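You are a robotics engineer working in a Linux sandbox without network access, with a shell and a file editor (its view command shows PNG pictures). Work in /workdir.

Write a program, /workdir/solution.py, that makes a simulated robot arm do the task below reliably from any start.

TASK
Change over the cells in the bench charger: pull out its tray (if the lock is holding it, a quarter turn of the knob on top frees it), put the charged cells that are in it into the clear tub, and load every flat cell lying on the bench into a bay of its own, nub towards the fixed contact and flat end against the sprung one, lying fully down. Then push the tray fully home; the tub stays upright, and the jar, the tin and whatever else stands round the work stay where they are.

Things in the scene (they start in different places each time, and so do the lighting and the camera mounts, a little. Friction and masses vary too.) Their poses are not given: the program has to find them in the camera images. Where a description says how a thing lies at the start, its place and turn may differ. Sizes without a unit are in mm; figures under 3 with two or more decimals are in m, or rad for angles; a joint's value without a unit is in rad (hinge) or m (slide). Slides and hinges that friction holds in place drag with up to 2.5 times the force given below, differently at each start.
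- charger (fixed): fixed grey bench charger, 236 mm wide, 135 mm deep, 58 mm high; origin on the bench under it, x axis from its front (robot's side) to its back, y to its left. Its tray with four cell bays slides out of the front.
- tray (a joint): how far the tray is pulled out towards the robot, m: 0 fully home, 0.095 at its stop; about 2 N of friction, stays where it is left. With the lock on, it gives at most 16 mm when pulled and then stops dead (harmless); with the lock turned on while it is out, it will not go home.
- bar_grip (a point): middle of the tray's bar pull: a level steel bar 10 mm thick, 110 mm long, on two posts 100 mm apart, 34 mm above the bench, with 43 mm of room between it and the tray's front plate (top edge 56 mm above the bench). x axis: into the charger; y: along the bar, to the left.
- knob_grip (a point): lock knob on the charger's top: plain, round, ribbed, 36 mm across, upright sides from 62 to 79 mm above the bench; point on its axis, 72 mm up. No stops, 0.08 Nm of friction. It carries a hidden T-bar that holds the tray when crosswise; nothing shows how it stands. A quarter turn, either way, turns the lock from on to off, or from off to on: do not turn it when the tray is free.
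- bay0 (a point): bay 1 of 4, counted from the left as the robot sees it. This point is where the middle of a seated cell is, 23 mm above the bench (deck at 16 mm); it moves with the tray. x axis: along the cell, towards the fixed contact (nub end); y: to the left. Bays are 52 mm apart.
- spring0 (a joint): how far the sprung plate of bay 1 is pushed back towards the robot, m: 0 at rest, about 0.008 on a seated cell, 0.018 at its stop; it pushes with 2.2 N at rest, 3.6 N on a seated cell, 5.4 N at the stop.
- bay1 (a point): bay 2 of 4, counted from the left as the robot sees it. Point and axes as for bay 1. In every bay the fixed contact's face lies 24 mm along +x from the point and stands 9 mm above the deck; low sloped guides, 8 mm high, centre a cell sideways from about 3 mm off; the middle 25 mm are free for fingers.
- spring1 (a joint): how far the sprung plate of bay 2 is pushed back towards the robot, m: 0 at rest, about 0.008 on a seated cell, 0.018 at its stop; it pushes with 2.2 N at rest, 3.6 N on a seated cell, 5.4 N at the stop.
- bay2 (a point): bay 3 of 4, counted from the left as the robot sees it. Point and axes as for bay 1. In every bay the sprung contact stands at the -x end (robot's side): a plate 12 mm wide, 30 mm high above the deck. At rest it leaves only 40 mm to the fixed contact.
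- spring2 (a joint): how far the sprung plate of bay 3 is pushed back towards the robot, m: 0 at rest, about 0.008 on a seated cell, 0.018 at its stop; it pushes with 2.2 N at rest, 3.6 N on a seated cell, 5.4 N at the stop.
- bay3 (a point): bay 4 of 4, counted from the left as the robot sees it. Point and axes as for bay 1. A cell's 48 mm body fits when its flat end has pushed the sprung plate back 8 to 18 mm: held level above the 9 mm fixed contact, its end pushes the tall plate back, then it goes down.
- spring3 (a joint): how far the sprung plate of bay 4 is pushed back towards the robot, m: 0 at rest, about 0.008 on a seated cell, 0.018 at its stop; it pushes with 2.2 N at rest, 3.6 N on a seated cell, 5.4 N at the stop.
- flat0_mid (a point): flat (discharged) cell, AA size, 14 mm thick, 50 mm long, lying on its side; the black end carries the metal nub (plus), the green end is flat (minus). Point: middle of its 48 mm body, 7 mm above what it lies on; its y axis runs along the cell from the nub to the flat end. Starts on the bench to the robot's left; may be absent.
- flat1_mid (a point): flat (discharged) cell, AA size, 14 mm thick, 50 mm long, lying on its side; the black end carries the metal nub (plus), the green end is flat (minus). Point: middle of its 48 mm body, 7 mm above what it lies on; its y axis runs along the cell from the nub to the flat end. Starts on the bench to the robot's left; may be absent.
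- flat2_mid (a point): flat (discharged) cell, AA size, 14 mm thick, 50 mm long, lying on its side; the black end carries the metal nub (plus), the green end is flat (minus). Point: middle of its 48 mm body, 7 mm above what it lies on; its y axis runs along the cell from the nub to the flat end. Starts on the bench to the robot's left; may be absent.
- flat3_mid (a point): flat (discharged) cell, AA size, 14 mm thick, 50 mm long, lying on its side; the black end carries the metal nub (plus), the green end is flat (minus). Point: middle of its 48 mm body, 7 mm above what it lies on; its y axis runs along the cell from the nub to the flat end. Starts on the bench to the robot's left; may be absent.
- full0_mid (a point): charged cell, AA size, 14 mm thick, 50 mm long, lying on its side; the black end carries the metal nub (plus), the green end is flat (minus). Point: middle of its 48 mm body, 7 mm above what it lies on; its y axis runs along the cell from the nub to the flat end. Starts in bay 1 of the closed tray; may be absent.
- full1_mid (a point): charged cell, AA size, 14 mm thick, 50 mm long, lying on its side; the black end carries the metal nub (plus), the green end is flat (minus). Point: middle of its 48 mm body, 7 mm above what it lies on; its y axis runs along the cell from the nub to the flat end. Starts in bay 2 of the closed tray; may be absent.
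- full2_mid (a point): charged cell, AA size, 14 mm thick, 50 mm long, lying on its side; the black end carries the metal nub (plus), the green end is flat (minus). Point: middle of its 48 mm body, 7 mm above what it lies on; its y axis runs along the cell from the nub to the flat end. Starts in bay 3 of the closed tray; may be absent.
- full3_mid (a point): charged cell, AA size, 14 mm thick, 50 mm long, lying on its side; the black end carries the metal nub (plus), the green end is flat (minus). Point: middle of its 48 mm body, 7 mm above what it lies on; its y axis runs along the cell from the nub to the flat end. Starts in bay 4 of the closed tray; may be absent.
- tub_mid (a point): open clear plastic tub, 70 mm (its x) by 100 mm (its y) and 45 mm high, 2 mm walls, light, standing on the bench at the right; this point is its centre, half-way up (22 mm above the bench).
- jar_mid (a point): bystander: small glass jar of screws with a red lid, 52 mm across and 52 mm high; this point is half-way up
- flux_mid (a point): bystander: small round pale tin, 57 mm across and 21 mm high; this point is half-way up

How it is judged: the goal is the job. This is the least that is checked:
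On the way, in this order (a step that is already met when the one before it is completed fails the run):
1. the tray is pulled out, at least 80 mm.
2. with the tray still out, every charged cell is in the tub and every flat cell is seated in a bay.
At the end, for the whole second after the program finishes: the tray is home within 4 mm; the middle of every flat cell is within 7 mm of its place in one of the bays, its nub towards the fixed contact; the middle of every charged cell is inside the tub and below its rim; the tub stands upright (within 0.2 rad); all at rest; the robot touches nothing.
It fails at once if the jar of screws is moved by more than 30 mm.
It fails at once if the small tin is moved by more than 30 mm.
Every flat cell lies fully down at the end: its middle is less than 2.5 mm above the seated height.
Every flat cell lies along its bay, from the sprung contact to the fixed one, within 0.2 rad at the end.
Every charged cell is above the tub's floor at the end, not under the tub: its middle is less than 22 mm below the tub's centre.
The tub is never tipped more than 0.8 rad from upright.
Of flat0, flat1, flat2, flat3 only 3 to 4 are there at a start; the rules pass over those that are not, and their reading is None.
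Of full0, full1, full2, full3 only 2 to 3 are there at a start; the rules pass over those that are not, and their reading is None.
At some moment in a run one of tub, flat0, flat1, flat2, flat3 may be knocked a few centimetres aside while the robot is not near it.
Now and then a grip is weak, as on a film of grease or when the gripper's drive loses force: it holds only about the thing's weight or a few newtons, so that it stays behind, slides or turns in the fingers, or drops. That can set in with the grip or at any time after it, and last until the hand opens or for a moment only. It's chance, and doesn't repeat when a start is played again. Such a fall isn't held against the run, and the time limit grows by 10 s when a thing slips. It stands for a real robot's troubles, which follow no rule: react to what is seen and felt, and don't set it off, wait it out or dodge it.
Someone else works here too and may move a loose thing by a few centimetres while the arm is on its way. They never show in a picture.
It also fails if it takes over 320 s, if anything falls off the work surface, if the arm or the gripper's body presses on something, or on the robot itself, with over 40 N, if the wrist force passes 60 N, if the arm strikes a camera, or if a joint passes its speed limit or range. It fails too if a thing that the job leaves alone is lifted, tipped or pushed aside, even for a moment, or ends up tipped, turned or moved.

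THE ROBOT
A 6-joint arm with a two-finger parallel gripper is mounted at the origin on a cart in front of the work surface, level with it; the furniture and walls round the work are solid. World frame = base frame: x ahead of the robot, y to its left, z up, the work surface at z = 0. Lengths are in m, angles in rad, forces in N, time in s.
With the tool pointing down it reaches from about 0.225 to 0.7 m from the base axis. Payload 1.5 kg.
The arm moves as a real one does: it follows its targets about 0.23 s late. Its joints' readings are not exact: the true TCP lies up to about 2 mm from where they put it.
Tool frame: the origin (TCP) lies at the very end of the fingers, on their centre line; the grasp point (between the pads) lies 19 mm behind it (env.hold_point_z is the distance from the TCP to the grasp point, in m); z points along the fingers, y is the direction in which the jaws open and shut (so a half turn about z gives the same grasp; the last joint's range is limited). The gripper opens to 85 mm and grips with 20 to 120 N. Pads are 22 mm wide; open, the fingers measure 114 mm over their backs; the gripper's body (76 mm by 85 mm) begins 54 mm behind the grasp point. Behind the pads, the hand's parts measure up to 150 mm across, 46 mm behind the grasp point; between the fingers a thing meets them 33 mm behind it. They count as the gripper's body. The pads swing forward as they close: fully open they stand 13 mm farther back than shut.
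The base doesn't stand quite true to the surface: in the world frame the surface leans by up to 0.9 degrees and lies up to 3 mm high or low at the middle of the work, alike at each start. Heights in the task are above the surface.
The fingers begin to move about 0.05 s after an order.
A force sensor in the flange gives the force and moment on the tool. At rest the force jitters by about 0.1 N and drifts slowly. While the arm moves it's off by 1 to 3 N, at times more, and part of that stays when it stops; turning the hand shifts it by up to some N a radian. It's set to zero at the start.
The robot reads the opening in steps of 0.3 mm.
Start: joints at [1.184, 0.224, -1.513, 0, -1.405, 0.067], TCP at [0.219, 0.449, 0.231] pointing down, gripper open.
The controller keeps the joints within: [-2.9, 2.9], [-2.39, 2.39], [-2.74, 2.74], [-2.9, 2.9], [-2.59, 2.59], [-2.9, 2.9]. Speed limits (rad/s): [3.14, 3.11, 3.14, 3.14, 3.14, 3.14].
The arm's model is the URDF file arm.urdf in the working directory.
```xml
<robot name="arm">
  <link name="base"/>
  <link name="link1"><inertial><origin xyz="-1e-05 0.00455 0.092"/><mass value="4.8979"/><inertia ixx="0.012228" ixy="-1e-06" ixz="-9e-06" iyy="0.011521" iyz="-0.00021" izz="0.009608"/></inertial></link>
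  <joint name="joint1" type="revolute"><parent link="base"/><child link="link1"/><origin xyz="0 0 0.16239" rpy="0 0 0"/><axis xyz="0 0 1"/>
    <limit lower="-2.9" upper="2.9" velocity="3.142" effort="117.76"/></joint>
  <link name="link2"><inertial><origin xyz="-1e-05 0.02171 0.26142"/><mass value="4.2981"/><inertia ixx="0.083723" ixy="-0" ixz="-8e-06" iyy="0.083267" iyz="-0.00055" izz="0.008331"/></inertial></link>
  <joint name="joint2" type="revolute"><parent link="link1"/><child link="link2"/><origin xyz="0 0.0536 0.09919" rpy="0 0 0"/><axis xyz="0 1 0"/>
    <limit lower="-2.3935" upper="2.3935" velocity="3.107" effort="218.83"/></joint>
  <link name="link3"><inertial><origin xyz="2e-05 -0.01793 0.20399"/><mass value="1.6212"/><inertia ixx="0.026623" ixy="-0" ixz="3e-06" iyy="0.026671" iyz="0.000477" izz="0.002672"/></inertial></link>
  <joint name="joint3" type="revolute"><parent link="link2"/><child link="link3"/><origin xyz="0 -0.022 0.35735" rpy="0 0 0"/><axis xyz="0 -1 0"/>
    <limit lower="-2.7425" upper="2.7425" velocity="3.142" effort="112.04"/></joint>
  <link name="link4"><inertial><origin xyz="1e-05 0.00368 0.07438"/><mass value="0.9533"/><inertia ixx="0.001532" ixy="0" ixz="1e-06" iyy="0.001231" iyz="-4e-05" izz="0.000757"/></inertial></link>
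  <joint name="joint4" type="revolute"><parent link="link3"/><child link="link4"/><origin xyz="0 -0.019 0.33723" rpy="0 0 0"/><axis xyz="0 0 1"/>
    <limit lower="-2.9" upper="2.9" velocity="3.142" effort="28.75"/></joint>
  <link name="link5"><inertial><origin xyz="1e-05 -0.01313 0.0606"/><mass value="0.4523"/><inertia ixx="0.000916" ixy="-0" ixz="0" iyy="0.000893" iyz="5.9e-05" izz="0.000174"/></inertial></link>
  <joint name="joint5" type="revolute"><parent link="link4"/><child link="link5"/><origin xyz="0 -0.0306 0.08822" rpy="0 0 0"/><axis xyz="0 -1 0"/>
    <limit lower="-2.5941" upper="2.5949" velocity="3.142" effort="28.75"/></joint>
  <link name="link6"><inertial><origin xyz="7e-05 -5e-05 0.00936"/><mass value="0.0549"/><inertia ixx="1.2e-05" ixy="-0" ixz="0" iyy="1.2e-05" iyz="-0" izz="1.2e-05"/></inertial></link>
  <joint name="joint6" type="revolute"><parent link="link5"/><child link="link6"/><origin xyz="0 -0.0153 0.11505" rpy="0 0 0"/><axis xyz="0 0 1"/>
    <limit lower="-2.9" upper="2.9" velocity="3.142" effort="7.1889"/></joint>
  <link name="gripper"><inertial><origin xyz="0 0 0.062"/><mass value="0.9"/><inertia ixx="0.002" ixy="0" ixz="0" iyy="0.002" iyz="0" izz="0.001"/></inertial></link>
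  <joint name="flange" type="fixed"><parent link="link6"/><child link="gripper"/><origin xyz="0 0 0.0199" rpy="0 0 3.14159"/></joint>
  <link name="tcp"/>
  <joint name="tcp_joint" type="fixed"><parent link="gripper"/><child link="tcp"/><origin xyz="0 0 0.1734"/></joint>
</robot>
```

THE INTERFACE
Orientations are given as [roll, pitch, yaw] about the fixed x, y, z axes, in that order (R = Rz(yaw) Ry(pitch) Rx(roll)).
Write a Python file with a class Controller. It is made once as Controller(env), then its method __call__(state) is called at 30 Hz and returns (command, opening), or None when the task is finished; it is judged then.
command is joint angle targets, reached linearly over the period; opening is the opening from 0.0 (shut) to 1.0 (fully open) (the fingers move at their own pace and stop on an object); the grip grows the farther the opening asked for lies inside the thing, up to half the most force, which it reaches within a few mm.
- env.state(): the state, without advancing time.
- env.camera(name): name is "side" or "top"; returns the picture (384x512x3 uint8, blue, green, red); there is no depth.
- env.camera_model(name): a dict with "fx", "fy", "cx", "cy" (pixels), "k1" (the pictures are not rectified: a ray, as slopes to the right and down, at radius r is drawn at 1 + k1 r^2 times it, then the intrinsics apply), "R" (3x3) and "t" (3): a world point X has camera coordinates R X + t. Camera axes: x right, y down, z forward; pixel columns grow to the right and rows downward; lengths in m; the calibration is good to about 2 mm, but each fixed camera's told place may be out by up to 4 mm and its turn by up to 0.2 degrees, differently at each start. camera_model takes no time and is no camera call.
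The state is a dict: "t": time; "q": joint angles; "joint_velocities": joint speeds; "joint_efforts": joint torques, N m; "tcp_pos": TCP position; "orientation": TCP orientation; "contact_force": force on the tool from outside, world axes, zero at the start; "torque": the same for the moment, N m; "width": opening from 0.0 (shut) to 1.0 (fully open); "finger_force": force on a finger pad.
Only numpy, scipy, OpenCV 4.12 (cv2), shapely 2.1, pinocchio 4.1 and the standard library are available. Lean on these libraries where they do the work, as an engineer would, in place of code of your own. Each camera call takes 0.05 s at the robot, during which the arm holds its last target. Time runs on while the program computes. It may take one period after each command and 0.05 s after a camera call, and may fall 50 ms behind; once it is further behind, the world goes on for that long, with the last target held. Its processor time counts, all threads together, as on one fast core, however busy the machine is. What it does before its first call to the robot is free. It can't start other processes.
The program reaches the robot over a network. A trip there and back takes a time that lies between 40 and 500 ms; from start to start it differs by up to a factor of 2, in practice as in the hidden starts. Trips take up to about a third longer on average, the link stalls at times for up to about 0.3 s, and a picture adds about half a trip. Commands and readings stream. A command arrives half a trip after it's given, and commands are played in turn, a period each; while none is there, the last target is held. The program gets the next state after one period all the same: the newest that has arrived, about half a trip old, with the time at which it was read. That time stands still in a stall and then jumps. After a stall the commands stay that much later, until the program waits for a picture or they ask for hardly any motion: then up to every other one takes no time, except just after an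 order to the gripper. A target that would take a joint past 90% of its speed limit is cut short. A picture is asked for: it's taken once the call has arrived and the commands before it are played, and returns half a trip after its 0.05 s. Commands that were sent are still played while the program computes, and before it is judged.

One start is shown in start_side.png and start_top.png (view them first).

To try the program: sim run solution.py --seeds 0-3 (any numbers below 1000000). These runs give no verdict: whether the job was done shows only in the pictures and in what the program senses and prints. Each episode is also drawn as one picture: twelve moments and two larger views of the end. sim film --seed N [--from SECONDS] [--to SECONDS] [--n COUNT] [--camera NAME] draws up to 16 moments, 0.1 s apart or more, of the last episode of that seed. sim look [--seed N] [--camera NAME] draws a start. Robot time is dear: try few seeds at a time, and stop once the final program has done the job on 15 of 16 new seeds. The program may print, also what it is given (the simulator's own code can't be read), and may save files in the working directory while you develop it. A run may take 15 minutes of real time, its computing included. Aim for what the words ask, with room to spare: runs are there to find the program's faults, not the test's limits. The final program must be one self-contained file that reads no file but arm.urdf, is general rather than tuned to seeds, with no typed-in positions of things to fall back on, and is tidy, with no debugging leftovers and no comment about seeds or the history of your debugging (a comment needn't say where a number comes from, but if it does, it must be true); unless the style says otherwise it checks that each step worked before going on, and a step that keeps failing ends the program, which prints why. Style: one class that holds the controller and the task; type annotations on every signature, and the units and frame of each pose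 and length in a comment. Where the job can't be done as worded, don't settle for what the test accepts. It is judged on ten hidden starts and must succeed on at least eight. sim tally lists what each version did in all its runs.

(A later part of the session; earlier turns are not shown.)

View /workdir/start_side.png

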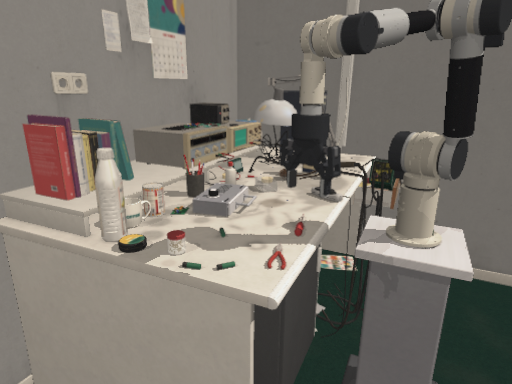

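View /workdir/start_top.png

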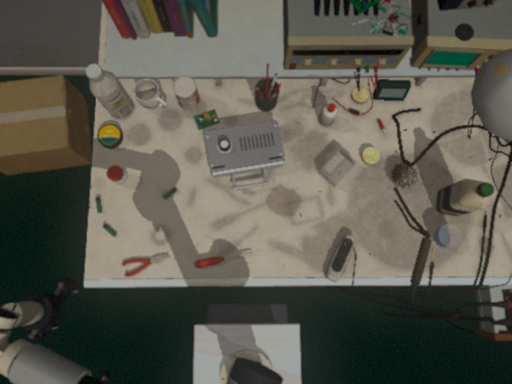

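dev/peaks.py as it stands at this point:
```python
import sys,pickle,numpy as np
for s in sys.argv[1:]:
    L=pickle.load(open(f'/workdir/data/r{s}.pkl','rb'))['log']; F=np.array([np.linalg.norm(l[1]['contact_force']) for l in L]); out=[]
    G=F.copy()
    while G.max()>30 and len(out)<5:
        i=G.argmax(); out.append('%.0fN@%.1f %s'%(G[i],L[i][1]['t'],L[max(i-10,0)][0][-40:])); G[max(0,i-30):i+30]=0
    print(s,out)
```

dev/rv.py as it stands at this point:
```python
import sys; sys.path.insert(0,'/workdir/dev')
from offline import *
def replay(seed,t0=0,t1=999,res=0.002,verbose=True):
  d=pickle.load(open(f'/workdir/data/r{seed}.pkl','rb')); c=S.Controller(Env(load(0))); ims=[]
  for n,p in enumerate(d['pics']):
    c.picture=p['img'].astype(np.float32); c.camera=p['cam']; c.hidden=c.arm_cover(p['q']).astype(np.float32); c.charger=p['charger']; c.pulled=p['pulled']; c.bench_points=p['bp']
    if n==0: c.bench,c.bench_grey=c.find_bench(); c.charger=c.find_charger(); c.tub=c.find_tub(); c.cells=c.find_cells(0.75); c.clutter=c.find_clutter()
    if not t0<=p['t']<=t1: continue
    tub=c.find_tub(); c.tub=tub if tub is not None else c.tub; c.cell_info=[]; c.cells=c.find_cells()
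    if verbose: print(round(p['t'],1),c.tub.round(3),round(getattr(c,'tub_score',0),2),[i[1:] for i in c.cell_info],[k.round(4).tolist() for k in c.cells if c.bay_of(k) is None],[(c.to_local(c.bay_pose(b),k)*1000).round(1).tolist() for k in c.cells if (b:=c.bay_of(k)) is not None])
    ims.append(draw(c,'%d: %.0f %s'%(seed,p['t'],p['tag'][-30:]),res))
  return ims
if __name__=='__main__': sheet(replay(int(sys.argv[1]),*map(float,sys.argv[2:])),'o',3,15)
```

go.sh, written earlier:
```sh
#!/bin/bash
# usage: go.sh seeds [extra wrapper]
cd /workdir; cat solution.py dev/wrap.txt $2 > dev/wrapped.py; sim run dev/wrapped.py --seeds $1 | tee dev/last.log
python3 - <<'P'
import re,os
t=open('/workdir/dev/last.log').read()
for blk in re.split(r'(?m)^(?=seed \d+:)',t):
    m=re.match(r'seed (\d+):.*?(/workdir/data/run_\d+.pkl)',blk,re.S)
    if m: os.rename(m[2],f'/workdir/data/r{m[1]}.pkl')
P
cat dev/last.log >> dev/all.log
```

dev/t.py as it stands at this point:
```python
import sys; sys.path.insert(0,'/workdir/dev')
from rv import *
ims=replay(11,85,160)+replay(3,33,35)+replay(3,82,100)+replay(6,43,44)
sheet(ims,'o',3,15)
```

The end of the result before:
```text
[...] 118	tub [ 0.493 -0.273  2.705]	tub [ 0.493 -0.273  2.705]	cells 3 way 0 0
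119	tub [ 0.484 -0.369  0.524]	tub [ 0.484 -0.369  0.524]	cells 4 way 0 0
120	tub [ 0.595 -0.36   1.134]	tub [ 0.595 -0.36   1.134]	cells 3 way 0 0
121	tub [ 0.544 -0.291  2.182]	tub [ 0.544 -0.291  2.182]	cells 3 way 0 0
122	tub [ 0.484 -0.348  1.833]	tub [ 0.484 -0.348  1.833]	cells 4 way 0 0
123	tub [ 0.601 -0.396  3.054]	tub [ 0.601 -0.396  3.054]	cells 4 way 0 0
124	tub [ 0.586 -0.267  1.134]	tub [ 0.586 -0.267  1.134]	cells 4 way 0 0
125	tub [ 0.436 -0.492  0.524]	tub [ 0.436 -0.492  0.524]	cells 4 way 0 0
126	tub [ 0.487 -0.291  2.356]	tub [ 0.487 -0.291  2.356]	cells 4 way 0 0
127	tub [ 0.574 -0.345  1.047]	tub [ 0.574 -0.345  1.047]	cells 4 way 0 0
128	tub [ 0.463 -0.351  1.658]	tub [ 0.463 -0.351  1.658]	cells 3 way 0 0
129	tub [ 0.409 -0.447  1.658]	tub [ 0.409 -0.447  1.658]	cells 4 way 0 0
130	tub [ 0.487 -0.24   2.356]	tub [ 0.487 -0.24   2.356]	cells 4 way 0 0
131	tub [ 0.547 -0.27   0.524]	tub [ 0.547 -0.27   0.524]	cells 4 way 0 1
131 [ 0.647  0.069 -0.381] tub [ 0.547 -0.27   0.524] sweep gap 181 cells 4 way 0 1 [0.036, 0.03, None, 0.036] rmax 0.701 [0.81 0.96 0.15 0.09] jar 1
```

```bash
cd /workdir; time dev/go.sh 111,125,126,131; python3 dev/peaks.py 111 125 126 131; cat > dev/t.py <<'E'
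import sys; sys.path.insert(0,'/workdir/dev')
from rv import *
ims=replay(131,0,75,verbose=False)[:9]
for s in (111,125,126,131): r=replay(s,verbose=False); ims+= [r[len(r)//2], r[-1]]
sheet(ims,'o',3,18)
E
python3 dev/t.py
```

View /workdir/pics/o0.png

```text
seed 111: ran (182.97 s, 1.15 s of it while the program computed)
  peaks (forces smoothed over 0.04 s; joint_speed as a share of its limit): {'wrist_N': 36.41, 'joint_speed': 0.57}; upsets: ['tub knocked at 13.3 s']
  printed:
      14.9 s  charger felt [-1.8  3.8 -1.6] mm from where it was seen
      19.3 s  moving a cell to clear bench
      45.4 s  the tray is 95.2 mm out
      47.8 s  2 of 2 charged cells to go
      75.3 s  2 charged cells taken out, 2.4 sleeves show in the tub
      75.3 s  0 of 4 flat cells seated
     100.7 s  the cell in bay 4 stands +0.6 mm from the seated height
     122.4 s  the cell in bay 3 stands +0.6 mm from the seated height
     145.5 s  the cell in bay 2 stands +0.5 mm from the seated height
     168.6 s  the cell in bay 1 stands +0.4 mm from the seated height
     170.9 s  4 of 4 flat cells seated
     180.1 s  the tray is 0.0 mm out
     180.3 s  done
    /workdir/data/run_1799222481342.pkl wall 552 cam 27
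seed 125: ran (178.11 s, 1.04 s of it while the program computed)
  peaks (forces smoothed over 0.04 s; joint_speed as a share of its limit): {'wrist_N': 24.35, 'joint_speed': 0.57}; upsets: ['flat0 was moved 32 mm at 1.9 s']
  printed:
      14.8 s  charger felt [ 1.1  2.5 -1.6] mm from where it was seen
      21.4 s  the tray is 95.1 mm out
      23.9 s  3 of 3 charged cells to go
      65.5 s  3 charged cells taken out, 2.5 sleeves show in the tub
      65.5 s  0 of 4 flat cells seated
      91.2 s  the cell in bay 4 stands +0.7 mm from the seated height
     114.2 s  the cell in bay 3 stands +0.6 mm from the seated height
     139.4 s  the cell in bay 2 stands +0.4 mm from the seated height
     163.6 s  the cell in bay 1 stands +0.3 mm from the seated height
     166.1 s  4 of 4 flat cells seated
     175.2 s  the tray is -0.0 mm out
     175.4 s  done
    /workdir/data/run_1799222465126.pkl wall 537 cam 26
seed 126: ran (187.27 s, 0.88 s of it while the program computed)
  peaks (forces smoothed over 0.04 s; joint_speed as a share of its limit): {'wrist_N': 26.0, 'joint_speed': 0.54}; upsets: ['flat0 was moved 18 mm at 1.6 s', 'tub knocked at 24.4 s']
  printed:
      14.3 s  charger felt [-4.   2.4 -1.6] mm from where it was seen
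      20.3 s  the tray is 95.2 mm out
      22.5 s  3 of 3 charged cells to go
      31.6 s  the tub has been moved
      65.9 s  3 charged cells taken out, 3.4 sleeves show in the tub
      65.9 s  0 of 4 flat cells seated
      89.6 s  the cell in bay 4 stands +0.5 mm from the seated height
     111.6 s  the cell in bay 3 stands +0.5 mm from the seated height
     135.0 s  the cell in bay 2 stands +0.5 mm from the seated height
     137.3 s  moving a cell to clear bench
     151.2 s  3 of 4 flat cells seated
     171.9 s  the cell in bay 1 stands +0.4 mm from the seated height
     174.2 s  4 of 4 flat cells seated
     184.4 s  the tray is -0.0 mm out
     184.6 s  done
    /workdir/data/run_1799222513586.pkl wall 585 cam 43
seed 131: ran (210.24 s, 1.17 s of it while the program computed)
  peaks (forces smoothed over 0.04 s; joint_speed as a share of its limit): {'wrist_N': 23.72, 'joint_speed': 0.54}; upsets: ['flat0 knocked at 61.8 s']
  printed:
      13.9 s  charger felt [-1.3  1.9 -1.8] mm from where it was seen
      19.0 s  the tray is 73.3 mm out
      23.4 s  the tray is 0.0 mm out
      35.0 s  moving a cell to clear bench
      59.6 s  the tray is 95.2 mm out
      62.0 s  2 of 2 charged cells to go
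      88.8 s  2 charged cells taken out, 2.1 sleeves show in the tub
      88.8 s  0 of 4 flat cells seated
     111.5 s  the cell in bay 4 stands +0.6 mm from the seated height
     131.3 s  the cell in bay 3 stands +0.5 mm from the seated height
     152.2 s  the cell in bay 2 stands +0.5 mm from the seated height
     155.8 s  moving a cell to clear bench
     172.7 s  3 of 4 flat cells seated
     196.4 s  the cell in bay 1 stands +0.4 mm from the seated height
     198.9 s  4 of 4 flat cells seated
     207.4 s  the tray is 0.0 mm out
     207.6 s  done
    /workdir/data/run_1799222578042.pkl wall 650 cam 39
seed 111 drawn, picture: /workdir/pics/film_69_111.png
seed 125 drawn, picture: /workdir/pics/film_69_125.png
seed 126 drawn, picture: /workdir/pics/film_69_126.png
seed 131 drawn, picture: /workdir/pics/film_69_131.png
4 run
111 ['40N@32.4 the_way/shift_cell/set_down/let_go/touch']
125 []
126 []
131 []

real	11m30.919s
user	0m0.143s
sys	0m0.078s
```

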